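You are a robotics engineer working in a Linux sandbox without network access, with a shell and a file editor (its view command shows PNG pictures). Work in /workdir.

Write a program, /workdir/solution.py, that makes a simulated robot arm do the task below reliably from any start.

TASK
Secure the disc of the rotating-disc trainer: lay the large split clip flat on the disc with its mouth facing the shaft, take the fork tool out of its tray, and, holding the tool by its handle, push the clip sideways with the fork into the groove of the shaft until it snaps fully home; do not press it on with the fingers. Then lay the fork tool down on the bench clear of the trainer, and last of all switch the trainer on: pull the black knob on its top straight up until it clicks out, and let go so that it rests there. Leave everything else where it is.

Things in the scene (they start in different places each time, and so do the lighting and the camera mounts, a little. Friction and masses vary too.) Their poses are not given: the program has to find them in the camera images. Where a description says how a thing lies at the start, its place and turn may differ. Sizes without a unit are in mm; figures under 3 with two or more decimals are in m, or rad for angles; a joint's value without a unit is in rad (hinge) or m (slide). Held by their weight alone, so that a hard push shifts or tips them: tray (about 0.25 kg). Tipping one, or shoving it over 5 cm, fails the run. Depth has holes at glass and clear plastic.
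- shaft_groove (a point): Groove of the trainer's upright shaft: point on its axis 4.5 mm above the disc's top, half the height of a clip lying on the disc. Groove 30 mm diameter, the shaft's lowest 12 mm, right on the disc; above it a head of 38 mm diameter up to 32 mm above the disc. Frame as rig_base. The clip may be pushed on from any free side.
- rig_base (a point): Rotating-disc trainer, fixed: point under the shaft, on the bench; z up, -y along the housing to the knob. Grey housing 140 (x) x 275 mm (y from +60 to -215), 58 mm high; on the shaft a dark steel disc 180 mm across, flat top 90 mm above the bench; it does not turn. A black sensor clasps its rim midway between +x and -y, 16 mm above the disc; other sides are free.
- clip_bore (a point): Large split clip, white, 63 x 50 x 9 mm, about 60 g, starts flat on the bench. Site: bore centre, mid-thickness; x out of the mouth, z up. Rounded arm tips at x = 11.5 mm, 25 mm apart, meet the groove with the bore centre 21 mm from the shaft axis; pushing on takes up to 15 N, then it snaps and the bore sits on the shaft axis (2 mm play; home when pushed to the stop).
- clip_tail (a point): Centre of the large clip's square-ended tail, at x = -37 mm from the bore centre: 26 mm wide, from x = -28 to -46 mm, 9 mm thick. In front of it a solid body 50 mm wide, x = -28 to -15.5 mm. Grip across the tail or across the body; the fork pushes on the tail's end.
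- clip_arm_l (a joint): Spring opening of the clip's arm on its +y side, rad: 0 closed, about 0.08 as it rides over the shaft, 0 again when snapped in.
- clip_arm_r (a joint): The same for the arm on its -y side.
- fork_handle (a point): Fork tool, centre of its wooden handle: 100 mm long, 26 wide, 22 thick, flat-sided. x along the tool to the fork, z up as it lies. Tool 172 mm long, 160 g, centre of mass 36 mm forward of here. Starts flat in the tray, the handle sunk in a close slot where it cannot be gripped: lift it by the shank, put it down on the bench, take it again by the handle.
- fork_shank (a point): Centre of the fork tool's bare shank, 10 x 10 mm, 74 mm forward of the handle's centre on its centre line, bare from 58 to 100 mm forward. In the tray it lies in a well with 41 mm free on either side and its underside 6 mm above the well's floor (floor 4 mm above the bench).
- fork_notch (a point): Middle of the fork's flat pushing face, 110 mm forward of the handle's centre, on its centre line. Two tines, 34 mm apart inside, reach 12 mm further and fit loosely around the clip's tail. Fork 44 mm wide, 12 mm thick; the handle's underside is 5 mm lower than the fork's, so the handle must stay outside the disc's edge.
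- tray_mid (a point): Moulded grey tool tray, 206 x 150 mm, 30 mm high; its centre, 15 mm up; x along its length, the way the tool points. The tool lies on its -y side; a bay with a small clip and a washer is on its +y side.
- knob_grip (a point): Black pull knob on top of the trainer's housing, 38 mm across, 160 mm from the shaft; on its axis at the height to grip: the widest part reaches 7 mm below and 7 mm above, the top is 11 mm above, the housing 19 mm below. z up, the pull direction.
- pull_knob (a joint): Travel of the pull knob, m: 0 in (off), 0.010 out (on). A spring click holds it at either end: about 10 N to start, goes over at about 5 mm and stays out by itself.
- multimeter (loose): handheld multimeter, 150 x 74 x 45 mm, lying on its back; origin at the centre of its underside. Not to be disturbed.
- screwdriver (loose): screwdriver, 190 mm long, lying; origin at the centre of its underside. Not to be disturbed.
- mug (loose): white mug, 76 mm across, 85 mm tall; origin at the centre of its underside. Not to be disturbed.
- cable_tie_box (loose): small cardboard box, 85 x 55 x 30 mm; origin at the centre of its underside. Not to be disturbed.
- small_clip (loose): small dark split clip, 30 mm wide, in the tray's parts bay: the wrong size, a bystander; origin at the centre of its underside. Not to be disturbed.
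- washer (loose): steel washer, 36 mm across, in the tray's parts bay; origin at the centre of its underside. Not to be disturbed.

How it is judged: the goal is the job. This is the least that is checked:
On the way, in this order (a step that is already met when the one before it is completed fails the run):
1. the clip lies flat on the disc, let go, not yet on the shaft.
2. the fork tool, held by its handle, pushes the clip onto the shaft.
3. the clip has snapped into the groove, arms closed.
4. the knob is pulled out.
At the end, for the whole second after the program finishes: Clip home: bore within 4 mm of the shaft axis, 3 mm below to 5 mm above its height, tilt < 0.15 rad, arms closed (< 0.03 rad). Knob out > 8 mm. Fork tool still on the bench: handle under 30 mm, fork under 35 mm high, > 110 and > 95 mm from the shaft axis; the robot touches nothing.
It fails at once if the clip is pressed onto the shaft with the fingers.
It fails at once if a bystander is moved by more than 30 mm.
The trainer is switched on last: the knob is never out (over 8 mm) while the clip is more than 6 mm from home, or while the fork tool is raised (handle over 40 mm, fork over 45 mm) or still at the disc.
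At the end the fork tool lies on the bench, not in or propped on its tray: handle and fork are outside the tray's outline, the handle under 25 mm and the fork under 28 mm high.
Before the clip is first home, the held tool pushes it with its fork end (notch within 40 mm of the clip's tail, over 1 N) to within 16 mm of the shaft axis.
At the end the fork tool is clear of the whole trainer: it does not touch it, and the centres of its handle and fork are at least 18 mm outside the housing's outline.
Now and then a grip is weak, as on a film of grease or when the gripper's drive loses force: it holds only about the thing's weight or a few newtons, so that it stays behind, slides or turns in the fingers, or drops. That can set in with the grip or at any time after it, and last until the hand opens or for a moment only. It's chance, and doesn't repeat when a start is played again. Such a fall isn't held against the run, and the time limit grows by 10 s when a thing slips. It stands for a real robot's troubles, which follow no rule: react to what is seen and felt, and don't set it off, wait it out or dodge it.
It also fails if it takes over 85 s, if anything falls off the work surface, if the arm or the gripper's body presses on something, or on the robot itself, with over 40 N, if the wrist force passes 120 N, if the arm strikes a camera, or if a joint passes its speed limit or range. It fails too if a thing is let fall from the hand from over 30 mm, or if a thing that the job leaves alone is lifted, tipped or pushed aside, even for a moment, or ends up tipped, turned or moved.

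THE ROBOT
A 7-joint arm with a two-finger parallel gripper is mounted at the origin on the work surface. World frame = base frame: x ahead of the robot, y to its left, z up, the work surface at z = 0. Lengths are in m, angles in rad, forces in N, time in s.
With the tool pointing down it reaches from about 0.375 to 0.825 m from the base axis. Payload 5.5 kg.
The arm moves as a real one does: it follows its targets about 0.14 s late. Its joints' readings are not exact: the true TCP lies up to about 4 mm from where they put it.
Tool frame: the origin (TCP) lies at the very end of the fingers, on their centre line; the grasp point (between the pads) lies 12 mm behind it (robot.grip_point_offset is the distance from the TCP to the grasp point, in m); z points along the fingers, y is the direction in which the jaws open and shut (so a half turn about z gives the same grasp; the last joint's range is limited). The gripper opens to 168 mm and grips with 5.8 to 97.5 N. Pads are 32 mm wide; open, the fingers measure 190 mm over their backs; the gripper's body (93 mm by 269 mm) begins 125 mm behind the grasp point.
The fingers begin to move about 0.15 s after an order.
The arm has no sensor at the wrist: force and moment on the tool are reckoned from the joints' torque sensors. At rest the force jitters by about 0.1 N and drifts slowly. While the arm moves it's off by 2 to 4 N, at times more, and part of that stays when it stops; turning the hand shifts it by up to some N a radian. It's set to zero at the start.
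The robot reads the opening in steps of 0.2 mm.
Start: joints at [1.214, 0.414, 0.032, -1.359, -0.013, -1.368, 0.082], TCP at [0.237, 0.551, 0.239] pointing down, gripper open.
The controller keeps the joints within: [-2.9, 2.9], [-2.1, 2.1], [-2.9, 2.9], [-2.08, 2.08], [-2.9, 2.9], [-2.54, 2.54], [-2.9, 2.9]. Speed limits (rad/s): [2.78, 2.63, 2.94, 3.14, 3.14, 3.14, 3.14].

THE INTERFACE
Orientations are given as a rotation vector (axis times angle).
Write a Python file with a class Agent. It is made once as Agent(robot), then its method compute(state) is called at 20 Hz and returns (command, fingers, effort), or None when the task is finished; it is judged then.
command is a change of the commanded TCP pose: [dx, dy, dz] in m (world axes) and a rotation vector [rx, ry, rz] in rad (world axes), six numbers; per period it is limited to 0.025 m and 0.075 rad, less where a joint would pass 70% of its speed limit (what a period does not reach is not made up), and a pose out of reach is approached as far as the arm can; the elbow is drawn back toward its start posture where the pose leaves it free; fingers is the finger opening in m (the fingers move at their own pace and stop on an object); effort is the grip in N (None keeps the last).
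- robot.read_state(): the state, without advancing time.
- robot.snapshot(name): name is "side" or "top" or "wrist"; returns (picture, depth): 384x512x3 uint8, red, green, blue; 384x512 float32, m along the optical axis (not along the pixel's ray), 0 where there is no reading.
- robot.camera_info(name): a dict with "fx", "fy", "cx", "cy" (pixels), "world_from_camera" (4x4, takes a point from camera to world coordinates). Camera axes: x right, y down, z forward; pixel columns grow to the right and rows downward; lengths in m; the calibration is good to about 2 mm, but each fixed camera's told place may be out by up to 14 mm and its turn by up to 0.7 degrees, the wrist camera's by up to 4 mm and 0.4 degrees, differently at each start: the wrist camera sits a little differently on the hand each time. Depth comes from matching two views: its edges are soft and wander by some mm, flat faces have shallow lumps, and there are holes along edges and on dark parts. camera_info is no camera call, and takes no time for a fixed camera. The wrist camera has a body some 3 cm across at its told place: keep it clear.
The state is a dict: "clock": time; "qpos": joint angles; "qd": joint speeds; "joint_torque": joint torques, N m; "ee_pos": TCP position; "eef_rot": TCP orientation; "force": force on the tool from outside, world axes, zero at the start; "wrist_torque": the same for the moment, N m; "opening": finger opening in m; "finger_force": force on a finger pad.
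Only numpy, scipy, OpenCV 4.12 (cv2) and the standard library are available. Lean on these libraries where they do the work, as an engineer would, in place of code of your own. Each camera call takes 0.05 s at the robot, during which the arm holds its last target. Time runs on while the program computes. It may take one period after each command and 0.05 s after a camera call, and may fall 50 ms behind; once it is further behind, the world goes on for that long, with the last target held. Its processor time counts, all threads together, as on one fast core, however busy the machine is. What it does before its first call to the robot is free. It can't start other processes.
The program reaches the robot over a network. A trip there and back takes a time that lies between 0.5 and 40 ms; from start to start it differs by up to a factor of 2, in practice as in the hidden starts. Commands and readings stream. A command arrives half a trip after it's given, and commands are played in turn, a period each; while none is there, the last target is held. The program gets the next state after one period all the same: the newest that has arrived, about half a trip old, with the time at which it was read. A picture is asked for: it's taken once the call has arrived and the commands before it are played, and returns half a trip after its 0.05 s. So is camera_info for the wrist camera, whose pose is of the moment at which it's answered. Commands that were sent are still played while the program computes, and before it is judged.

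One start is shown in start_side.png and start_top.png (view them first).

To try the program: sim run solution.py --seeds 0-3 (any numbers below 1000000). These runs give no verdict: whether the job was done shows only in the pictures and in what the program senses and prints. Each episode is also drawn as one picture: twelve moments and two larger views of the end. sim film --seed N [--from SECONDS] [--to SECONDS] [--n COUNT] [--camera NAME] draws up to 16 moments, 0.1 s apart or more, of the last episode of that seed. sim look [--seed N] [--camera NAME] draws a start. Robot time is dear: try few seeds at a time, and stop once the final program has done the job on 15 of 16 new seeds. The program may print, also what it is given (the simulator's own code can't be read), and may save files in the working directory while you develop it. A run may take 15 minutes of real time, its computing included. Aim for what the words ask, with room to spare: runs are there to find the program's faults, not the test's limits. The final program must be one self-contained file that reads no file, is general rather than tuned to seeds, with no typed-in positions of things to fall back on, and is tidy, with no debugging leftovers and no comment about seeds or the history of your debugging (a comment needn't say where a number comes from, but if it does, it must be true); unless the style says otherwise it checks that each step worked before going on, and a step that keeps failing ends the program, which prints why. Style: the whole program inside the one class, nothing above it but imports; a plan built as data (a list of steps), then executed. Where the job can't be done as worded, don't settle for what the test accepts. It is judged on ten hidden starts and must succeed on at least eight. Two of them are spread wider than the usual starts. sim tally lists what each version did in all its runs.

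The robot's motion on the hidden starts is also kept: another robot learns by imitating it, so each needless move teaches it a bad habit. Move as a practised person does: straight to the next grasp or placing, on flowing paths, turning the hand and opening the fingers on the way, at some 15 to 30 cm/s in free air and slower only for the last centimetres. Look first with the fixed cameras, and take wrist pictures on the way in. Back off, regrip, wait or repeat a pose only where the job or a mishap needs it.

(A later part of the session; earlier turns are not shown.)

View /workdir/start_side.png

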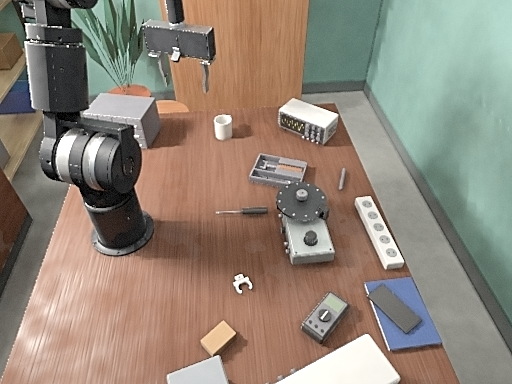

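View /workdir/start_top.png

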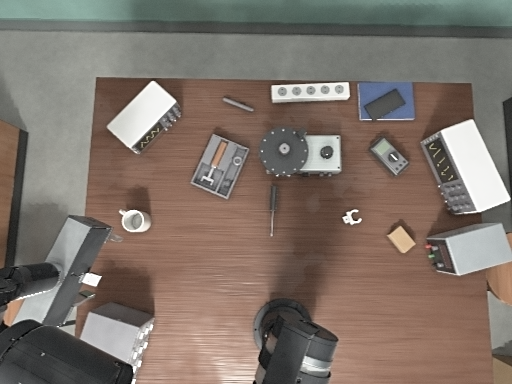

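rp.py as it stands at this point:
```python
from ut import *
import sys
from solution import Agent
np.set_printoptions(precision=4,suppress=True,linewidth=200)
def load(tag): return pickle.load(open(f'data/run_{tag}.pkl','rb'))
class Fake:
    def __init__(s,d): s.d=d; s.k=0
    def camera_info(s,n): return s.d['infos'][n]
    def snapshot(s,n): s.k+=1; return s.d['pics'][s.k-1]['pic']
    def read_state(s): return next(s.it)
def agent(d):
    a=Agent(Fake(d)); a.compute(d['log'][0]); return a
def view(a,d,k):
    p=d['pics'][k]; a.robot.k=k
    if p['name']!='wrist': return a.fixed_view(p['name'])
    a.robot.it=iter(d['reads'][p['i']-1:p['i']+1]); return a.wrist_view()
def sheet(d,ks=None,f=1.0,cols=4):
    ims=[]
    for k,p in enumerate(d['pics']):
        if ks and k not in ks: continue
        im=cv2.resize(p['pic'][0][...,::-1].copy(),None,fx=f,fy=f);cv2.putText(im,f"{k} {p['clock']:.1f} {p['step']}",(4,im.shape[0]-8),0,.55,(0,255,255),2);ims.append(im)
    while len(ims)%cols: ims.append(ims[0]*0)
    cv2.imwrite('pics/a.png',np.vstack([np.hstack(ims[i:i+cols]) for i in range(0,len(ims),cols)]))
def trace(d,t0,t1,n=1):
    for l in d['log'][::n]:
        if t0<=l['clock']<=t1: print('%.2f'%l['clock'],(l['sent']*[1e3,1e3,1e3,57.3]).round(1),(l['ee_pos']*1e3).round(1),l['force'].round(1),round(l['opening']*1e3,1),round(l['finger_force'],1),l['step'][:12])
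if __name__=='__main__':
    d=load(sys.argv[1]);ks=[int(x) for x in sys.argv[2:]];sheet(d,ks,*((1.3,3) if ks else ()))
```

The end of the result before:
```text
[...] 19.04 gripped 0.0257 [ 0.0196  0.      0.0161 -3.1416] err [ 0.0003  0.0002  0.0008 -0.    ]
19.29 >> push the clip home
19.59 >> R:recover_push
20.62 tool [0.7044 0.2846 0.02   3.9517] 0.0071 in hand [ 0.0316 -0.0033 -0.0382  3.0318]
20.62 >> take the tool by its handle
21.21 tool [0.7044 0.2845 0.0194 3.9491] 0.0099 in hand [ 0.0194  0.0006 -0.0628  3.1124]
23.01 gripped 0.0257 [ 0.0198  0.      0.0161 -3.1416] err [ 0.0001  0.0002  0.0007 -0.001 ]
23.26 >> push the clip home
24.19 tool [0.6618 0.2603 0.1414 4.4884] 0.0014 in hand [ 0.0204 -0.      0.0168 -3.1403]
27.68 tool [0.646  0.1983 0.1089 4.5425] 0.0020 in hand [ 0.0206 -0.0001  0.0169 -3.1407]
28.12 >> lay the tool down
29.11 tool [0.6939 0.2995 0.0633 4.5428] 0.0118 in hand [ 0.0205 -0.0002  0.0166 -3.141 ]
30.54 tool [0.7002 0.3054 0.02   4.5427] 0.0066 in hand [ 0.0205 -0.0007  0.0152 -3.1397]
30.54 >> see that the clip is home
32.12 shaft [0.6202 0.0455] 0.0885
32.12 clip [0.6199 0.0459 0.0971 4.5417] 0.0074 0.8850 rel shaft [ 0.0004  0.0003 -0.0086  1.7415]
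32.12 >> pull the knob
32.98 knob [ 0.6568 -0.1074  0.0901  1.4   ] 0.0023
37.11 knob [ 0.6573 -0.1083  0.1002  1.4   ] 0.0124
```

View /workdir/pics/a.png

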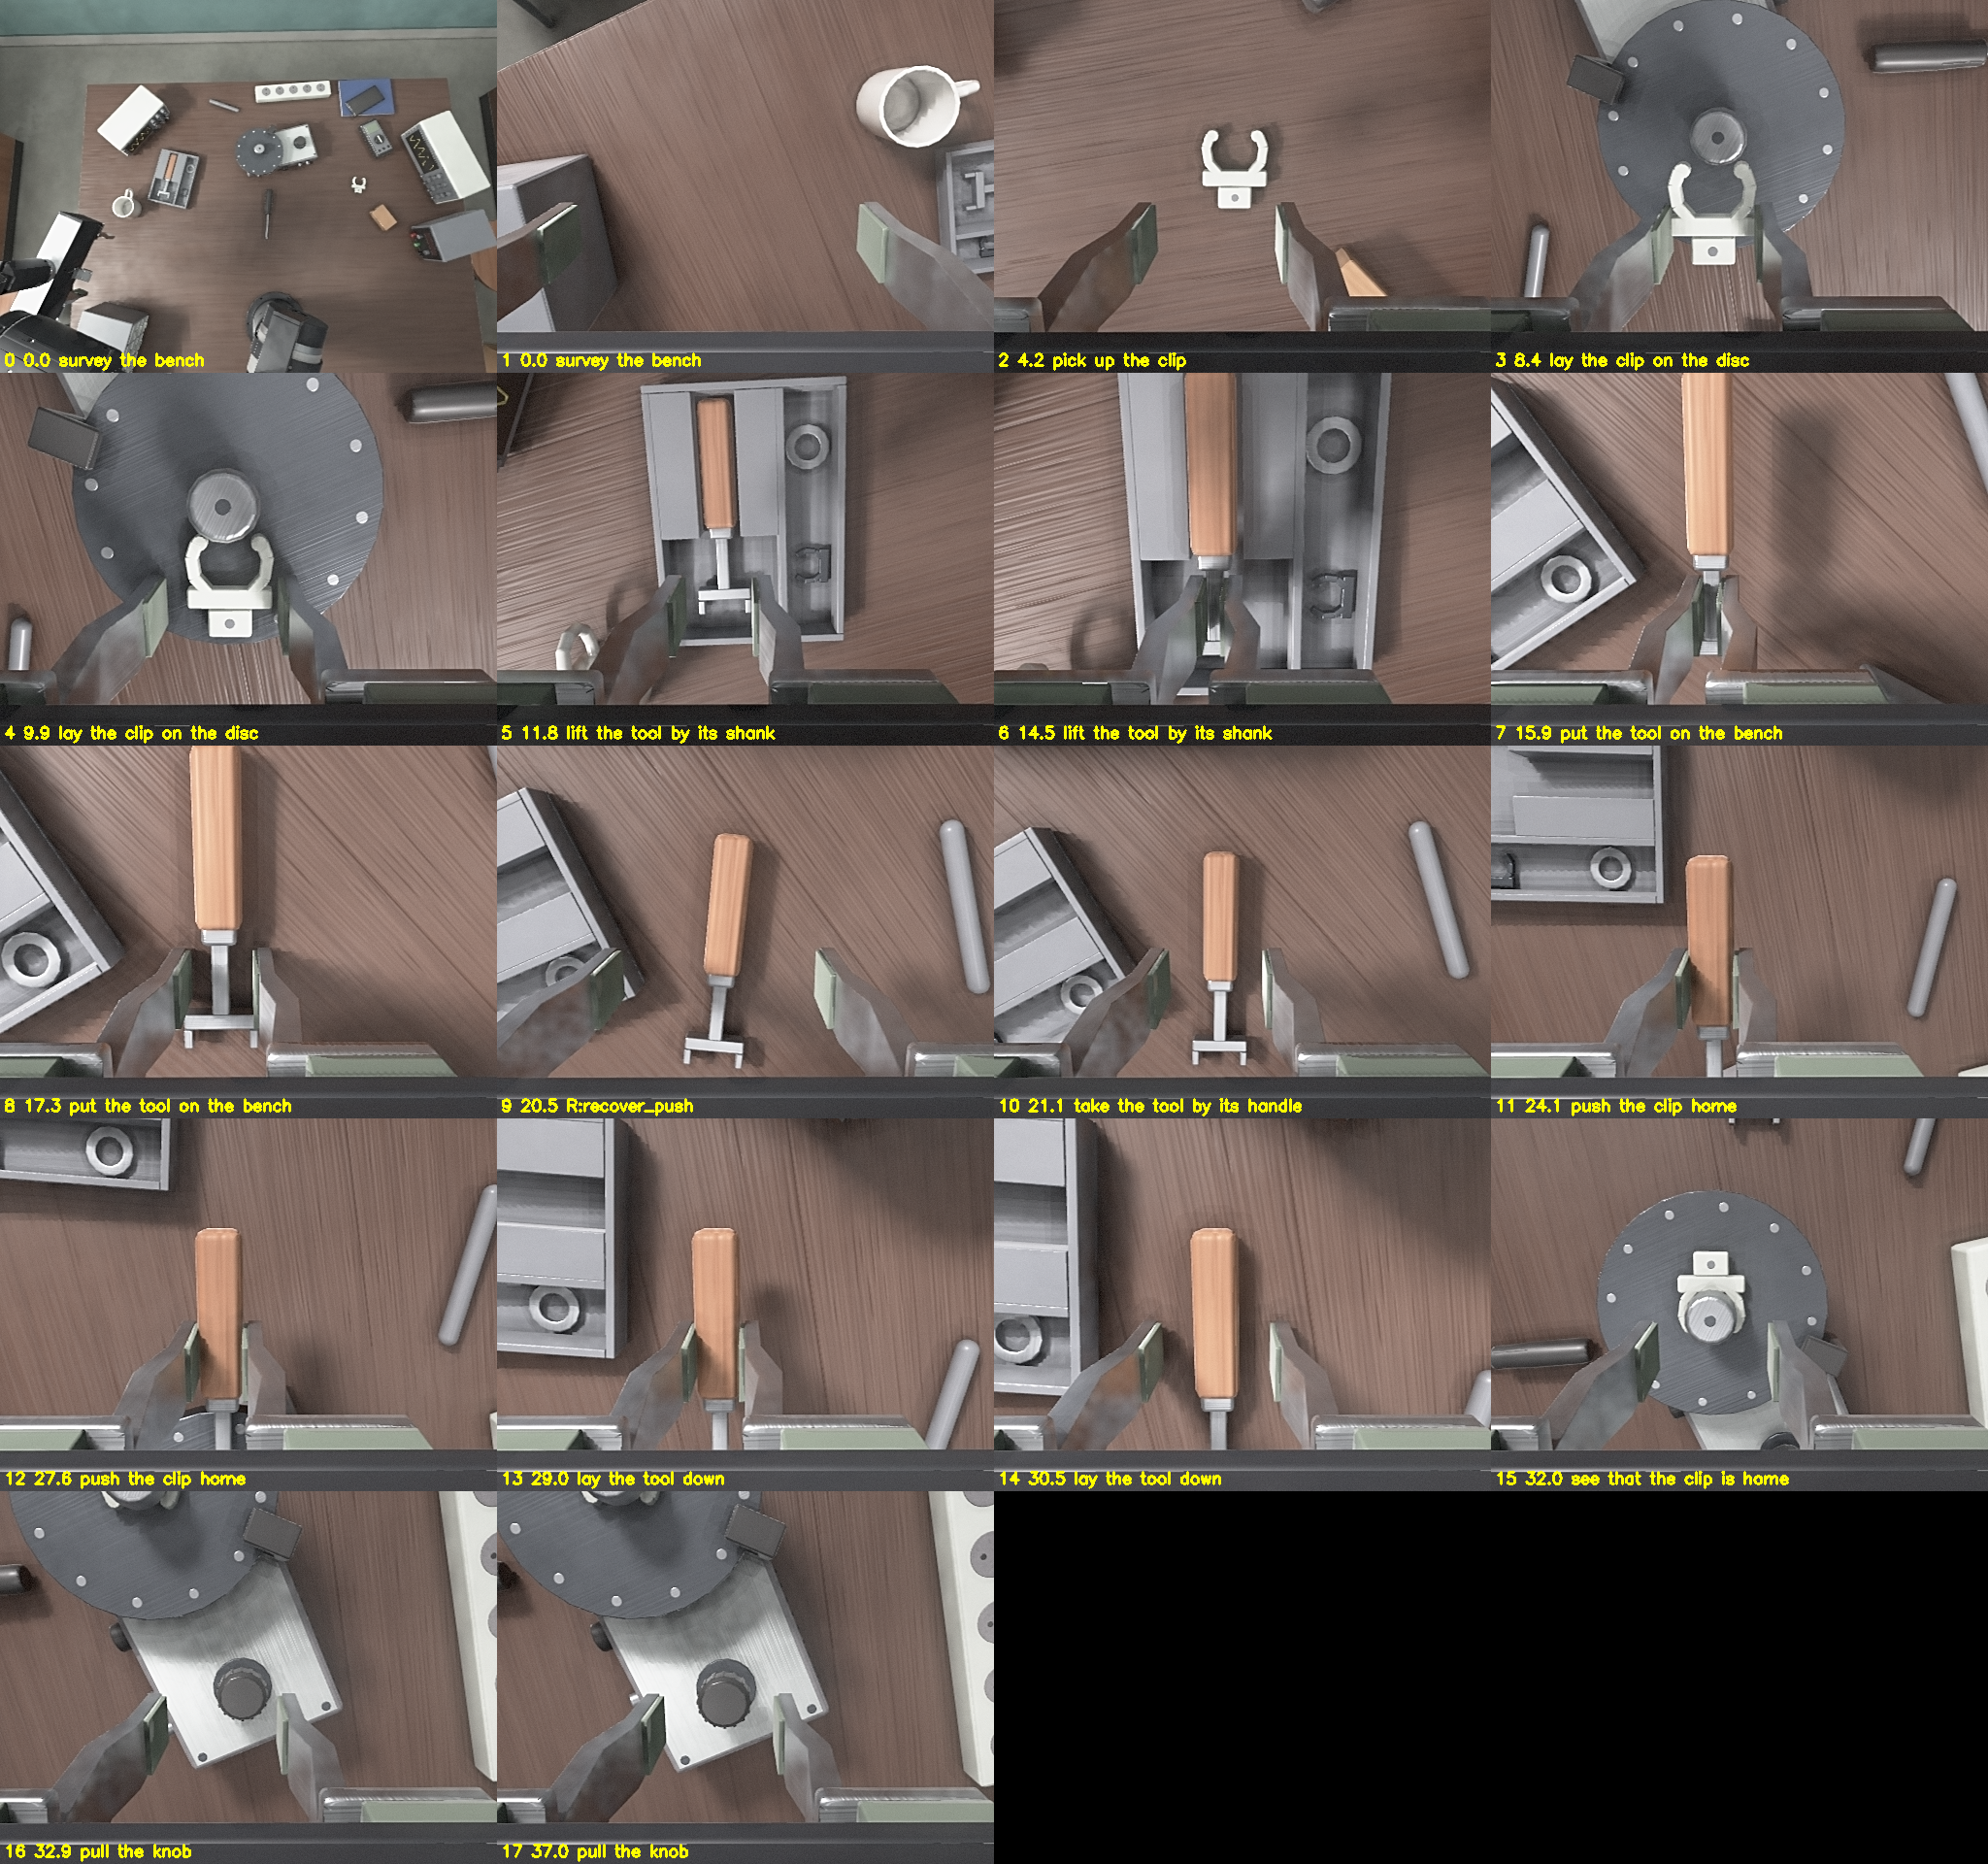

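```bash
cd /workdir; python3 -c "
from rp import *
d=load('73633');trace(d,4.2,6.4,2);print();trace(d,8.3,10.1,2);print();trace(d,16,20,2);print();trace(d,24,28.3);print();trace(d,33,37,1)"
```

View /workdir/pics/film_11_1.png

```text
4.22 [ 486.3 -333.9   61.2   -9.9] [ 482.3 -323.5   86.4] [-2.9 -1.1  0.4] 72.0 0.0 pick up the 
4.47 [ 486.6 -334.1   50.2   -9.9] [ 484.4 -332.1   68.3] [-4.8  0.6 -0.5] 72.0 0.0 pick up the 
4.57 [ 487.3 -334.7   40.1   -9.8] [ 489.2 -333.8   65.1] [-2.8  0.7  1.2] 71.1 0.0 pick up the 
4.67 [ 488.6 -335.8   31.1   -9.8] [ 490.7 -334.    55.7] [-3.4  1.7  0.4] 68.3 0.0 pick up the 
4.77 [ 489.9 -337.    23.    -9.7] [ 489.2 -333.5   43.5] [-4.2  1.6  0.8] 68.0 0.0 pick up the 
4.87 [ 490.6 -337.6   16.4   -9.7] [ 489.  -334.8   33. ] [-3.7  0.4  0.4] 68.0 0.0 pick up the 
4.97 [ 490.8 -337.8   11.3   -9.7] [ 489.8 -336.4   24.6] [-3.5 -0.3 -0.4] 68.0 0.0 pick up the 
5.07 [ 490.9 -337.8    6.8   -9.7] [ 490.4 -337.3   17.8] [-3.8  0.8 -0.1] 68.0 0.0 pick up the 
5.17 [ 490.9 -337.8    3.    -9.7] [ 490.8 -337.6   12.6] [-3.7  1.7  1.3] 68.0 0.0 pick up the 
5.27 [ 490.9 -337.8    0.7   -9.7] [ 491.  -337.7    8.2] [-3.8  1.7  0.3] 68.0 0.0 pick up the 
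5.37 [ 490.9 -337.8    0.1   -9.7] [ 491.1 -337.6    4.5] [-4.   0.9  0.9] 68.0 0.0 pick up the 
5.47 [ 490.9 -337.8    0.    -9.7] [ 491.  -337.5    1.9] [-4.1  0.2  0.7] 68.0 0.0 pick up the 
5.57 [ 490.9 -337.8    0.    -9.7] [ 490.7 -337.4    0.4] [-3.6  0.7  0.6] 68.0 0.0 pick up the 
5.67 [ 490.9 -337.8    0.    -9.7] [ 490.3 -337.3   -0.9] [-3.   0.5 14. ] 68.0 8.0 pick up the 
5.77 [ 490.9 -337.8    0.    -9.7] [ 490.3 -337.3   -0.9] [-5.1  2.4 16.6] 68.0 7.9 pick up the 
5.87 [ 490.9 -337.8    0.    -9.7] [ 490.7 -336.2   -1. ] [-3.8  6.9 21.6] 60.8 10.7 pick up the 
5.97 [ 490.9 -337.8    0.    -9.7] [ 490.8 -336.1   -1. ] [-4.   7.8 17.6] 49.8 27.0 pick up the 
6.07 [ 490.9 -337.8    0.1   -9.7] [ 490.8 -336.1   -1. ] [-3.8  8.1 17.2] 49.8 26.8 pick up the 
6.17 [ 490.9 -337.8    2.1   -9.7] [ 490.8 -336.1   -1. ] [-3.9  7.8 16.7] 49.8 26.6 pick up the 
6.27 [ 490.9 -337.8    8.4   -9.7] [ 490.8 -336.1   -1. ] [-3.4  4.8  3.8] 49.6 25.3 lay the clip
6.37 [ 491.4 -336.2   20.1  -10. ] [ 490.6 -337.3    0.3] [-5.1  0.9 -2.1] 49.6 25.0 lay the clip

8.37 [ 630.2  108.2  135.9 -100. ] [625.4  81.6 153.9] [-4.5  6.   1.2] 49.6 25.0 lay the clip
8.61 [ 630.3  108.3  126.1 -100. ] [629.3 106.  140.8] [-4.5  6.4 -1.1] 49.6 25.0 lay the clip
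8.71 [ 630.1  107.4  116.8 -100. ] [631.7 107.2 138.6] [-4.2  4.9  1.1] 49.6 25.0 lay the clip
8.81 [629.9 106.  108.7 -99.9] [632.3 108.9 131.3] [-4.4  5.5  1.1] 49.6 25.0 lay the clip
8.91 [629.7 104.7 102.1 -99.9] [630.3 109.6 120.3] [-4.9  5.3 -0.8] 49.6 25.0 lay the clip
9.01 [629.6 104.3  96.8 -99.9] [629.3 107.8 110.6] [-3.3  5.5 -1.5] 49.6 25.0 lay the clip
9.11 [629.6 104.3  92.5 -99.9] [629.4 105.4 103.6] [-5.1  4.2 -0.3] 49.6 25.0 lay the clip
9.21 [629.6 104.3  90.  -99.9] [629.7 104.3  98.3] [-4.3  5.5  0.4] 49.6 25.0 lay the clip
9.31 [629.6 104.3  89.2 -99.9] [629.7 104.3  94. ] [-4.6  6.6 -0.8] 49.6 25.0 lay the clip
9.41 [629.6 104.3  89.2 -99.9] [629.6 104.5  91.1] [-4.6  5.7 -1. ] 49.6 25.0 lay the clip
9.51 [629.6 104.3  89.2 -99.9] [629.4 104.5  89.1] [-3.9  5.4  1. ] 49.6 25.4 lay the clip
9.61 [629.5 104.4  89.  -99.9] [629.5 104.4  89. ] [-18.    7.5  38.1] 49.8 35.4 lay the clip
9.71 [629.5 104.4  89.  -99.9] [629.4 104.4  89. ] [-8.2  7.6 29.8] 49.6 36.1 lay the clip
9.81 [629.5 104.4  89.  -99.9] [632.6 104.   89.3] [ 8.4  2.3 13.9] 56.9 6.6 lay the clip
10.04 [629.5 104.4  89.7 -99.9] [634.4 103.7  89.5] [ 9.9  1.9 14.2] 69.3 7.0 lay the clip

16.06 [652.1 227.5  30.   45.5] [650.  227.3  39.1] [-0.9 -1.4 -1.1] 9.7 60.0 put the tool
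16.16 [652.1 227.5  23.9  45.5] [650.9 228.1  37. ] [-0.9 -0.5 -1.2] 9.7 60.0 put the tool
16.26 [652.1 227.5  16.6  45.5] [652.7 228.2  33.3] [-1.5  0.8 -1. ] 9.7 60.0 put the tool
16.36 [652.1 227.5  10.4  45.5] [653.9 227.6  27.3] [-1.2 -0.5 -1.2] 9.7 60.0 put the tool
16.46 [652.1 227.5   6.   45.5] [654.8 227.9  20.2] [-0.1  0.5 -1.3] 9.7 60.0 put the tool
16.56 [652.1 227.5   3.6  45.5] [653.6 228.1  12.8] [-0.8  0.2 -2.1] 9.7 60.0 put the tool
16.66 [652.1 227.5   2.9  45.5] [652.4 227.9   7.3] [-1.4  0.5 -1.4] 9.7 60.0 put the tool
16.76 [652.1 227.5   2.9  45.5] [652.1 227.8   4.6] [-0.7 -0.1 -1.6] 9.7 60.0 put the tool
16.86 [652.1 227.5   2.9  45.5] [651.7 227.5   3.4] [-0.8  0.5 -1.4] 9.7 60.0 put the tool
16.96 [652.1 227.5   2.9  45.5] [650.9 227.2   2.9] [-1.1  0.2 -1.4] 9.7 60.0 put the tool
17.06 [652.1 227.5   2.9  45.5] [650.3 227.    2.6] [-1.4 -0.4 -1. ] 9.7 60.0 put the tool
17.16 [652.1 227.5   2.9  45.5] [651.1 227.3   3. ] [-1.3  0.5  1. ] 17.0 0.0 put the tool
17.26 [652.2 227.5   2.9  45.5] [651.8 227.5   3.4] [-1.2  0.7  0.6] 34.9 0.0 take the too
17.44 [653.2 228.6   3.   45.5] [652.1 227.5   3.3] [-1.1  0.3  0.3] 39.6 0.0 take the too
17.54 [656.4 232.    3.3  45.5] [652.4 228.    3.4] [-1.7  0.2  0.3] 40.6 0.0 take the too
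17.64 [662.  237.9   3.8  45.5] [654.7 229.5   3.8] [-2.  -0.3 -0.3] 50.1 0.0 take the too
17.74 [668.5 244.7   4.5  45.5] [658.6 232.7   4.5] [-1.4  0.3 -0.2] 51.8 0.0 take the too
17.84 [675.  251.6   5.1  45.5] [663.1 237.7   4.9] [-0.5  0.1  0.6] 51.9 0.0 take the too
17.94 [681.5 258.5   5.7  45.4] [668.8 243.4   5. ] [-2.1 -0.4 -0.3] 51.9 0.0 take the too
18.04 [687.1 264.3   5.7  45.4] [675.4 249.3   5.2] [-0.9 -0.4 -0.5] 51.9 0.0 take the too
18.14 [690.4 267.8   4.6  45.4] [681.7 256.3   5.6] [-0.2 -1.1  0.5] 51.9 0.0 take the too
18.24 [691.4 268.8   3.3  45.4] [687.2 262.5   5.4] [-0.  -0.5  0.3] 51.9 0.0 take the too
18.34 [691.4 268.9   2.8  45.4] [690.1 267.    4.3] [-0.9  0.1  0.9] 51.9 0.0 take the too
18.44 [691.4 268.9   2.7  45.4] [690.8 268.9   3. ] [-1.9 -0.3 -0. ] 51.9 0.0 take the too
18.54 [691.4 268.9   2.7  45.4] [690.8 270.1   2.9] [-1.4 -0.3 -0.2] 51.9 0.0 take the too
18.64 [691.4 268.9   2.7  45.4] [691.3 270.7   3.4] [-0.7 -0.3  0.1] 51.9 0.0 take the too
18.74 [691.4 268.9   2.7  45.4] [691.8 270.    3.9] [-0.4 -0.9 -0.5] 51.9 0.0 take the too
18.84 [691.4 268.9   2.7  45.4] [691.9 269.2   3.8] [-0.4 -0.8 -0.4] 44.6 0.0 take the too
18.94 [691.4 268.9   2.7  45.4] [691.7 269.1   3.5] [-0.6 -1.6  4.5] 25.7 59.5 take the too
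19.04 [691.4 268.9   2.8  45.4] [691.8 269.1   3.5] [-0.8 -1.7  2.9] 25.7 60.0 take the too
19.14 [691.4 268.9   4.7  45.4] [691.8 269.1   3.5] [-0.3 -1.8  2.4] 25.9 45.0 take the too
19.24 [691.4 268.9  10.7  45.4] [691.6 269.2   3.5] [-0.1 -1.4 -0.3] 26.1 3.9 take the too
19.34 [691.  268.5  21.5  45.8] [690.8 268.9   4.2] [ 0.7 -0.4 -0.9] 26.1 3.6 push the cli
19.44 [688.6 266.4  37.4  47.9] [689.3 268.4   6.9] [-0.5 -1.1 -2.5] 26.1 3.6 push the cli
19.54 [683.1 261.7  58.4  52.7] [688.7 267.7  16.7] [-1.2  0.9 -2.7] 25.9 3.6 push the cli
19.64 [677.4 256.7  77.   57.8] [687.9 266.1  34. ] [-1.1  0.6 -1.7] 5.5 0.0 R:recover_pu
19.74 [676.7 256.1  78.9  58.3] [685.  264.9  55.7] [ 0.1 -0.1 -0.9] 0.7 0.0 R:recover_pu
19.84 [680.1 259.1  67.8  55.3] [681.1 261.9  75.1] [-1.1 -0.5  1.7] 7.8 0.0 R:recover_pu
19.94 [682.8 261.4  59.3  53. ] [681.3 260.8  82.8] [0.2 1.6 4.3] 27.7 0.0 R:recover_pu

24.01 [652.2 234.7 120.4  79.8] [664.4 247.3 116.7] [0.2 0.7 0.1] 25.7 60.0 push the cli
24.06 [651.9 234.3 118.4  80.1] [661.6 244.4 121.6] [ 0.4  0.3 -1.3] 25.7 60.0 push the cli
24.11 [651.8 234.3 116.1  80.2] [658.9 241.9 124.3] [0.8 1.5 0.1] 25.7 60.0 push the cli
24.24 [651.8 234.3 113.6  80.2] [652.5 236.8 123.9] [ 0.5  0.8 -0.3] 25.7 60.0 push the cli
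24.29 [651.8 234.2 111.2  80.2] [651.9 236.5 122.6] [ 0.6  1.4 -1.1] 25.7 60.0 push the cli
24.34 [651.8 234.2 108.7  80.2] [652.2 236.7 121.7] [ 0.7  1.1 -0.7] 25.7 60.0 push the cli
24.39 [651.8 234.2 106.2  80.2] [652.5 237.1 120.3] [ 0.7  1.9 -1.4] 25.7 60.0 push the cli
24.44 [651.8 234.1 103.7  80.2] [652.7 237.4 118.2] [-0.1  2.3 -0.6] 25.7 60.0 push the cli
24.49 [651.7 234.  101.2  80.2] [652.9 236.8 115.3] [ 1.2  2.7 -1.4] 25.7 60.0 push the cli
24.54 [651.7 234.   98.7  80.2] [653.  235.3 112.1] [ 1.4  1.1 -1.7] 25.7 60.0 push the cli
24.59 [651.7 233.9  96.4  80.2] [653.2 233.4 108.8] [ 1.7  0.8 -1.4] 25.7 60.0 push the cli
24.64 [651.7 233.8  94.4  80.2] [653.1 232.3 105.6] [ 2.1  0.9 -1.6] 25.7 60.0 push the cli
24.69 [651.7 233.8  92.9  80.2] [652.8 232.1 102.7] [ 0.9  1.8 -1. ] 25.7 60.0 push the cli
24.74 [651.7 233.7  91.9  80.2] [652.6 232.3 100. ] [ 0.7  0.7 -1.5] 25.7 60.0 push the cli
24.79 [651.7 233.7  91.3  80.2] [652.3 232.7  97.5] [ 0.5  1.1 -1.4] 25.7 60.0 push the cli
24.84 [651.6 233.5  91.1  80.2] [652.  233.2  95.5] [ 0.9  0.4 -1.6] 25.7 60.0 push the cli
24.89 [651.5 232.9  91.   80.2] [651.8 233.5  93.9] [ 1.7  0.7 -1.4] 25.7 60.0 push the cli
24.94 [651.4 232.   91.   80.2] [651.7 233.7  92.8] [ 1.7  1.5 -2.1] 25.7 60.0 push the cli
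24.99 [651.1 230.6  91.   80.2] [651.7 233.8  92.1] [ 1.5  1.3 -1.9] 25.7 60.0 push the cli
25.04 [650.8 228.7  91.   80.2] [651.7 233.6  91.8] [ 1.7  1.2 -1.7] 25.7 60.0 push the cli
25.09 [650.4 226.5  91.   80.2] [651.7 233.3  91.6] [ 2.   1.8 -1.2] 25.7 60.0 push the cli
25.14 [650.  224.2  91.   80.2] [651.5 232.5  91.2] [ 1.9  2.  -0.8] 25.7 60.0 push the cli
25.19 [649.6 221.9  91.   80.2] [651.  231.3  90.6] [ 1.3  2.  -0.4] 25.7 60.0 push the cli
25.24 [649.2 219.5  91.   80.2] [650.2 230.   89.7] [ 1.3  2.3 -1.1] 25.7 60.0 push the cli
25.29 [648.8 217.1  91.   80.2] [649.2 228.6  88.9] [ 1.9  1.9 -1.4] 25.7 60.0 push the cli
25.34 [648.4 214.7  91.   80.2] [648.3 227.1  88.5] [ 0.9  2.3 -2.2] 25.7 60.0 push the cli
25.39 [648.  212.4  91.   80.2] [647.8 225.1  88.7] [ 0.4  1.6 -2.2] 25.7 60.0 push the cli
25.44 [647.6 210.   91.   80.2] [647.7 222.7  89.3] [ 1.1  2.3 -1.7] 25.7 60.0 push the cli
25.49 [647.2 207.7  91.   80.2] [647.8 220.   90.1] [ 1.3  1.9 -2.1] 25.7 60.0 push the cli
25.54 [646.8 205.6  91.   80.2] [647.8 217.1  90.7] [ 1.2  1.6 -2.6] 25.7 60.0 push the cli
25.59 [646.5 203.7  91.   80.2] [647.8 214.2  91.2] [ 1.4  2.  -1.3] 25.7 60.0 push the cli
25.64 [646.2 202.1  91.   80.2] [647.7 211.5  91.5] [ 1.3  1.6 -2.3] 25.7 60.0 push the cli
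25.69 [646.  200.6  91.   80.2] [647.4 209.   91.6] [ 2.2  2.7 -2. ] 25.7 60.0 push the cli
25.74 [645.7 199.3  91.   80.2] [647.1 206.6  91.7] [ 1.6  1.3 -1.3] 25.7 60.0 push the cli
25.79 [645.5 198.1  91.   80.2] [646.8 204.6  91.6] [ 1.1  1.7 -1.3] 25.7 60.0 push the cli
25.84 [645.3 196.9  91.   80.2] [646.5 202.8  91.6] [ 1.4  2.2 -2.1] 25.7 60.0 push the cli
25.89 [645.1 195.7  91.   80.2] [646.2 201.2  91.6] [ 0.   2.1 -2.1] 25.7 60.0 push the cli
25.94 [644.9 194.4  91.   80.2] [646.  199.9  91.6] [ 1.6  1.9 -2. ] 25.7 60.0 push the cli
25.99 [644.7 193.2  91.   80.2] [646.  199.2  91.6] [ 3.3  7.3 -0.6] 25.7 60.0 push the cli
26.04 [644.5 192.   91.   80.2] [646.1 199.   91.6] [ 3.6  9.  -0.3] 25.7 60.0 push the cli
26.09 [644.3 190.8  91.   80.2] [646.  198.7  91.7] [ 3.4 10.3 -0.8] 25.7 60.0 push the cli
26.14 [644.1 189.6  91.   80.2] [645.9 198.2  91.8] [ 2.5 12.6 -0.8] 25.7 60.0 push the cli
26.19 [643.9 188.4  91.   80.2] [645.7 197.6  91.8] [ 3.1 15.  -0.6] 25.7 60.0 push the cli
26.24 [643.7 187.2  91.   80.2] [645.6 196.9  91.9] [ 3.8 16.4 -0.3] 25.7 60.0 push the cli
26.29 [643.4 186.   91.   80.2] [645.5 196.   91.9] [ 4.  16.3 -0. ] 25.7 60.0 push the cli
26.34 [643.2 184.8  91.   80.2] [645.3 195.   92. ] [ 4.3 17.1 -0.6] 25.7 60.0 push the cli
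26.39 [643.  183.7  91.   80.2] [645.1 193.9  91.9] [ 3.6 15.9 -0.4] 25.7 60.0 push the cli
26.44 [642.9 182.6  91.   80.2] [644.8 192.4  91.9] [ 3.  14.  -0.4] 25.7 60.0 push the cli
26.49 [642.7 181.6  91.   80.2] [644.4 190.6  91.9] [ 2.5 11.1 -1.8] 25.7 60.0 push the cli
26.54 [642.5 180.8  91.   80.2] [644.  188.5  91.8] [ 2.7  5.6 -2.2] 25.7 60.0 push the cli
26.59 [642.4 180.1  91.   80.2] [643.5 186.1  91.7] [ 0.8  2.5 -1.9] 25.7 60.0 push the cli
26.64 [642.3 179.4  91.   80.2] [643.1 183.7  91.6] [ 0.8  1.  -1.3] 25.7 59.9 push the cli
26.69 [642.2 178.8  91.   80.2] [642.7 182.   91.5] [ 1.1  1.3 -1. ] 25.7 60.0 push the cli
26.74 [642.1 178.2  91.   80.2] [642.5 180.9  91.4] [ 1.   0.7 -1.5] 25.7 60.0 push the cli
26.79 [642.  177.7  91.   80.2] [642.6 180.2  91.5] [ 1.1  1.2 -1.3] 25.7 60.0 push the cli
26.84 [641.9 177.1  91.   80.2] [642.5 179.7  91.5] [ 0.8  1.3 -1.3] 25.7 60.0 push the cli
26.89 [641.8 176.5  91.   80.2] [642.4 179.2  91.5] [ 1.3  1.7 -1.7] 25.7 60.0 push the cli
26.94 [641.7 175.9  91.   80.2] [642.3 178.7  91.5] [ 1.   1.2 -2.3] 25.7 60.0 push the cli
26.99 [641.6 175.3  91.   80.2] [642.2 178.3  91.5] [ 1.4  5.  -1.8] 25.7 60.0 push the cli
27.04 [641.5 174.7  91.   80.2] [642.2 178.3  91.6] [ 1.4  6.4 -0.9] 25.7 60.0 push the cli
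27.09 [641.4 174.1  91.   80.2] [642.3 178.2  91.6] [ 1.7  8.4 -0.9] 25.7 60.0 push the cli
27.14 [641.3 173.6  91.   80.2] [642.2 178.2  91.7] [ 1.8  9.6 -0.9] 25.7 60.0 push the cli
27.19 [641.2 173.1  91.   80.2] [642.2 178.2  91.7] [ 1.9 11.5 -0.6] 25.7 60.0 push the cli
27.24 [641.2 172.8  91.   80.2] [642.2 178.2  91.8] [ 2.1 13.4 -0.4] 25.7 60.0 push the cli
27.29 [641.1 172.5  91.   80.2] [642.2 178.2  91.8] [ 2.2 15.2 -0.3] 25.7 60.0 push the cli
27.34 [641.1 172.4  91.   80.2] [642.2 178.1  91.9] [ 2.4 16.8  0.1] 25.7 60.0 push the cli
27.39 [641.1 172.3  91.   80.2] [642.2 178.1  91.9] [ 2.3 18.6  0.1] 25.7 60.0 push the cli
27.44 [641.1 172.3  91.   80.2] [642.2 178.1  92. ] [ 2.2 20.   0.4] 25.7 60.0 push the cli
27.49 [641.1 172.3  91.   80.2] [642.3 178.1  92. ] [ 2.2 20.8  0.4] 25.7 60.0 push the cli
27.54 [641.1 172.3  91.   80.2] [642.3 178.   92. ] [ 2.3 22.3  1. ] 25.7 60.0 push the cli
27.59 [642.1 176.7  91.8  80.2] [642.4 178.   92. ] [ 2.2 23.5  1.7] 25.7 60.0 push the cli
27.73 [642.1 177.   91.8  80.2] [642.5 178.   92. ] [ 2.8 26.4  3.2] 25.7 60.0 push the cli
27.77 [642.2 177.6  91.8  80.2] [642.5 178.   92. ] [ 3.2 26.9  3.4] 25.7 60.0 push the cli
27.82 [642.4 178.9  91.8  80.2] [642.4 178.   92.1] [ 2.4 21.   2.2] 25.7 60.0 push the cli
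27.88 [642.8 180.8  91.8  80.2] [642.6 178.2  92.2] [ 0.5 10.9 -1.6] 25.7 60.0 push the cli
27.93 [643.2 183.3  91.9  80.2] [643.  178.2  92.6] [ 1.   8.3 -3.5] 25.7 60.0 push the cli
27.98 [643.7 186.1  92.3  80.2] [643.3 178.2  93.1] [ 0.8  5.7 -2.8] 25.7 60.0 push the cli
28.02 [644.2 189.2  93.4  80.2] [643.6 178.2  93.7] [ 1.3  1.7 -2. ] 25.7 60.0 push the cli
28.07 [644.7 192.2  95.4  80.2] [643.9 178.6  94.1] [ 1.1 -0.2 -1.9] 25.7 60.0 push the cli
28.12 [645.3 195.3  98.5  80.2] [644.3 180.4  94.4] [ 1.7  0.4 -1.9] 25.7 60.0 lay the tool
28.18 [646.  198.5 102.6  80.2] [644.7 182.9  94.6] [ 1.4  0.7 -2.8] 25.7 60.0 lay the tool
28.23 [647.3 202.2 107.3  80.2] [645.  185.7  95.2] [ 2.   0.1 -3.7] 25.7 60.0 lay the tool
28.27 [649.4 207.  111.8  80.2] [645.3 188.4  96.5] [ 1.   0.  -2.4] 25.7 60.0 lay the tool

33.02 [ 653.5 -111.   123.    80.2] [ 649.1 -110.4  136.1] [ 0.4 -0.2 -1.1] 66.0 0.0 pull the kno
33.08 [ 653.6 -110.8  118.1   80.2] [ 650.6 -110.6  133.9] [-0.7  0.7 -0.5] 66.0 0.0 pull the kno
33.12 [ 653.9 -110.5  113.3   80.2] [ 652.9 -110.4  132.7] [0.6 0.8 0. ] 66.0 0.0 pull the kno
33.17 [ 654.3 -110.1  108.5   80.2] [ 654.8 -110.5  130.6] [1.3 1.6 2.7] 66.0 0.0 pull the kno
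33.23 [ 654.8 -109.5  103.9   80.2] [ 655.5 -110.7  127.2] [1.2 1.4 1.4] 66.0 0.0 pull the kno
33.27 [ 655.4 -108.9   99.5   80.2] [ 655.2 -110.7  122.6] [0.6 1.1 1.1] 66.0 0.0 pull the kno
33.33 [ 655.9 -108.4   95.3   80.2] [ 654.8 -110.7  117.3] [0.5 0.9 1.2] 66.0 0.0 pull the kno
33.38 [ 656.3 -108.    91.6   80.2] [ 654.5 -110.5  111.9] [0.8 0.2 0.5] 66.0 0.0 pull the kno
33.42 [ 656.5 -107.7   88.3   80.2] [ 654.6 -110.4  106.6] [ 0.5  1.4 -0.2] 66.0 0.0 pull the kno
33.48 [ 656.7 -107.5   85.4   80.2] [ 654.9 -110.   101.7] [ 0.3  1.3 -0.1] 66.0 0.0 pull the kno
33.52 [ 656.7 -107.4   82.8   80.2] [ 655.4 -109.4   97.2] [-0.   1.3  0.6] 66.0 0.0 pull the kno
33.58 [ 656.8 -107.4   80.3   80.2] [ 655.8 -108.7   93.2] [ 0.9  1.  -0.1] 66.0 0.0 pull the kno
33.62 [ 656.8 -107.4   77.8   80.2] [ 656.1 -108.1   89.6] [0.8 1.  0. ] 66.0 0.0 pull the kno
33.67 [ 656.8 -107.4   75.4   80.2] [ 656.4 -107.7   86.6] [ 1.3  1.1 -0.3] 66.0 0.0 pull the kno
33.73 [ 656.8 -107.4   73.2   80.2] [ 656.6 -107.4   83.9] [0.8 1.2 0.2] 66.0 0.0 pull the kno
33.77 [ 656.8 -107.4   71.3   80.2] [ 656.8 -107.3   81.5] [1.9 1.8 0.3] 66.0 0.0 pull the kno
33.83 [ 656.8 -107.4   69.8   80.2] [ 656.9 -107.3   79.2] [0.7 1.7 0.3] 66.0 0.0 pull the kno
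33.88 [ 656.8 -107.4   68.9   80.2] [ 657.  -107.2   77. ] [ 0.6  1.2 -0. ] 66.0 0.0 pull the kno
33.92 [ 656.8 -107.4   68.3   80.2] [ 657.  -107.2   74.8] [0.3 1.2 0.6] 66.0 0.0 pull the kno
33.98 [ 656.8 -107.4   68.1   80.2] [ 656.9 -107.1   72.9] [1.9 0.3 0.1] 66.0 0.0 pull the kno
34.02 [ 656.8 -107.4   68.1   80.2] [ 656.8 -106.9   71.2] [ 1.7  0.3 -0.3] 66.0 0.0 pull the kno
34.08 [ 656.8 -107.4   68.1   80.2] [ 656.8 -106.8   70. ] [ 1.5  0.7 -0.1] 66.0 0.0 pull the kno
34.12 [ 656.8 -107.4   68.1   80.2] [ 656.8 -106.7   69.2] [ 1.4  0.9 -0. ] 66.0 0.0 pull the kno
34.17 [ 656.8 -107.4   68.1   80.2] [ 656.9 -106.5   68.9] [1.2 1.4 0.2] 66.0 0.0 pull the kno
34.23 [ 656.8 -107.4   68.1   80.2] [ 657.  -106.4   68.7] [1.2 1.3 0.8] 66.0 0.0 pull the kno
34.27 [ 656.8 -107.4   68.1   80.2] [ 657.1 -106.3   68.7] [1.  0.9 1. ] 66.0 0.0 pull the kno
34.33 [ 656.8 -107.4   68.1   80.2] [ 657.2 -106.2   68.6] [0.9 0.7 0.8] 66.0 0.0 pull the kno
34.38 [ 656.8 -107.4   68.1   80.2] [ 657.2 -106.    68.6] [0.8 0.7 0.9] 66.0 0.0 pull the kno
34.42 [ 656.8 -107.4   68.1   80.2] [ 657.2 -105.9   68.5] [0.6 0.7 0.8] 65.1 0.0 pull the kno
34.48 [ 656.8 -107.4   68.1   80.2] [ 657.1 -105.7   68.4] [0.7 0.6 0.9] 58.6 0.0 pull the kno
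34.52 [ 656.8 -107.4   68.1   80.2] [ 657.1 -105.6   68.4] [0.6 0.5 0.9] 49.1 0.0 pull the kno
34.58 [ 656.8 -107.4   68.1   80.2] [ 657.2 -105.5   68.3] [0.8 0.7 3. ] 38.7 7.4 pull the kno
34.62 [ 656.8 -107.4   68.1   80.2] [ 658.  -105.7   68.3] [-0.7  2.6  9. ] 37.4 30.0 pull the kno
34.67 [ 656.8 -107.4   68.1   80.2] [ 658.  -105.7   68.3] [-1.6  3.8 11.3] 37.4 30.0 pull the kno
34.73 [ 656.8 -107.4   68.1   80.2] [ 658.  -105.7   68.3] [-2.6  4.  13.6] 37.4 30.0 pull the kno
34.77 [ 656.8 -107.4   68.2   80.2] [ 658.  -105.7   68.3] [-3.5  3.7 15.2] 37.4 30.0 pull the kno
34.83 [ 656.8 -107.4   68.5   80.2] [ 658.  -105.7   68.2] [-4.1  4.8 16.2] 37.4 30.0 pull the kno
34.88 [ 656.8 -107.4   69.1   80.2] [ 658.  -105.7   68.2] [-5.1  4.8 17.4] 37.4 30.0 pull the kno
34.92 [ 656.8 -107.4   70.    80.2] [ 658.1 -105.7   68.2] [-6.2  4.9 18.3] 37.4 30.0 pull the kno
34.98 [ 656.8 -107.4   71.1   80.2] [ 658.1 -105.7   68.2] [-7.3  5.1 19.6] 37.4 30.0 pull the kno
35.02 [ 656.8 -107.4   72.4   80.2] [ 658.1 -105.7   68.2] [-7.4  5.2 20.3] 37.4 30.0 pull the kno
35.08 [ 656.8 -107.4   73.8   80.2] [ 658.  -105.7   68.2] [-4.3  5.  19.8] 37.4 30.0 pull the kno
35.12 [ 656.8 -107.4   75.3   80.2] [ 658.  -105.7   68.2] [-0.9  4.4 15.3] 37.4 30.0 pull the kno
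35.17 [ 656.8 -107.4   76.7   80.2] [ 658.  -105.7   68.4] [ 3.1  1.8 -0.7] 37.4 30.0 pull the kno
35.23 [ 656.8 -107.4   78.    80.2] [ 657.9 -105.6   68.7] [ 9.   0.7 -7.7] 37.4 30.0 pull the kno
35.27 [ 656.8 -107.4   79.1   80.2] [ 657.8 -105.6   69.4] [11.9  0.7 -8. ] 37.4 30.0 pull the kno
35.33 [ 656.8 -107.4   80.    80.2] [ 657.9 -105.6   70.7] [11.9  0.8 -5.5] 37.4 30.0 pull the kno
35.38 [ 656.8 -107.4   80.6   80.2] [ 657.9 -105.7   72.3] [ 9.6  1.6 -3.2] 37.4 30.0 pull the kno
35.42 [ 656.8 -107.4   80.9   80.2] [ 657.9 -105.7   73.9] [8.8 1.4 0.2] 37.4 30.0 pull the kno
35.48 [ 656.8 -107.4   81.    80.2] [ 657.9 -105.7   75.4] [7.6 3.1 3.2] 37.4 30.0 pull the kno
35.52 [ 656.8 -107.4   81.1   80.2] [ 657.9 -105.7   76.6] [7.1 3.1 4.9] 37.4 30.0 pull the kno
35.58 [ 656.8 -107.4   81.1   80.2] [ 657.9 -105.7   77.5] [6.5 3.1 5.7] 37.4 30.0 pull the kno
35.62 [ 656.8 -107.4   81.1   80.2] [ 657.9 -105.7   78. ] [6.4 3.2 7. ] 37.4 30.0 pull the kno
35.67 [ 656.8 -107.4   81.1   80.2] [ 657.9 -105.7   78.4] [6.3 3.5 7.6] 37.4 30.0 pull the kno
35.73 [ 656.8 -107.4   81.1   80.2] [ 657.9 -105.7   78.4] [6.6 2.9 2.6] 37.4 30.0 pull the kno
35.77 [ 656.8 -107.4   81.1   80.2] [ 657.9 -105.7   78.4] [6.8 3.1 3.4] 37.4 30.0 pull the kno
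35.83 [ 656.8 -107.4   81.1   80.2] [ 657.9 -105.7   78.4] [6.8 3.2 4. ] 37.4 30.0 pull the kno
35.88 [ 656.8 -107.4   81.1   80.2] [ 657.9 -105.7   78.4] [6.7 3.3 4.7] 37.4 30.0 pull the kno
35.92 [ 656.8 -107.4   81.1   80.2] [ 657.9 -105.7   78.4] [6.4 2.4 0.2] 38.2 2.1 pull the kno
35.98 [ 656.8 -107.4   81.1   80.2] [ 656.9 -105.9   78.4] [0.5 1.6 1.2] 44.8 0.0 pull the kno
36.02 [ 656.8 -107.4   81.1   80.2] [ 656.2 -106.2   78.4] [0.9 1.4 0.7] 54.1 0.0 pull the kno
36.08 [ 656.8 -107.4   81.2   80.2] [ 655.9 -106.4   78.6] [1.1 1.4 0. ] 61.5 0.0 pull the kno
36.12 [ 656.8 -107.4   81.8   80.2] [ 655.7 -106.7   78.9] [ 0.8  1.  -0.5] 64.0 0.0 pull the kno
36.17 [ 656.8 -107.4   83.3   80.2] [ 655.6 -106.9   79.3] [ 0.3  1.2 -0.1] 65.0 0.0 pull the kno
36.23 [ 656.8 -107.4   86.    80.2] [ 655.7 -106.9   79.8] [ 0.3  1.6 -0.3] 65.3 0.0 pull the kno
36.27 [ 656.8 -107.4   90.2   80.2] [ 655.9 -106.9   80.4] [ 0.3  1.6 -0.1] 65.3 0.0 pull the kno
36.33 [ 656.8 -107.4   95.5   80.2] [ 656.  -106.9   81.5] [ 0.3  0.9 -0.7] 65.5 0.0 pull the kno
36.38 [ 656.8 -107.4  101.8   80.2] [ 656.  -107.    83.1] [ 0.7  1.5 -1. ] 65.5 0.0 pull the kno
36.42 [ 656.8 -107.4  108.6   80.2] [ 656.  -107.    85.7] [ 1.   0.6 -0.9] 65.5 0.0 pull the kno
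36.48 [ 656.8 -107.4  115.3   80.2] [ 655.9 -107.    89.5] [ 0.5  1.1 -2.6] 65.5 0.0 pull the kno
36.52 [ 656.8 -107.4  121.6   80.2] [ 656.1 -107.1   94.5] [ 0.8  1.  -2.4] 65.5 0.0 pull the kno
36.58 [ 656.8 -107.4  126.9   80.2] [ 656.4 -107.1  100.6] [ 1.3  0.8 -1.3] 65.5 0.0 pull the kno
36.62 [ 656.8 -107.4  131.1   80.2] [ 656.8 -107.2  107.4] [ 0.8  1.1 -0.3] 65.5 0.0 pull the kno
36.67 [ 656.8 -107.4  133.8   80.2] [ 657.3 -107.2  114.3] [ 0.9  0.1 -0.1] 65.5 0.0 pull the kno
36.73 [ 656.8 -107.4  135.3   80.2] [ 657.8 -107.3  120.9] [1.2 0.9 0.8] 65.5 0.0 pull the kno
36.77 [ 656.8 -107.4  135.9   80.2] [ 658.1 -107.3  126.6] [ 2.1  1.2 -0.4] 65.5 0.0 pull the kno
36.83 [ 656.8 -107.4  136.1   80.2] [ 658.2 -107.3  131. ] [0.7 1.  1.2] 65.5 0.0 pull the kno
36.88 [ 656.8 -107.4  136.1   80.2] [ 658.2 -107.4  134.1] [-0.2  1.   1. ] 65.5 0.0 pull the kno
36.92 [ 656.8 -107.4  136.1   80.2] [ 658.  -107.3  135.8] [1.4 0.3 1.2] 65.5 0.0 pull the kno
36.98 [ 656.8 -107.4  136.1   80.2] [ 657.5 -107.3  136.4] [1.1 0.8 0.8] 65.5 0.0 pull the kno
```

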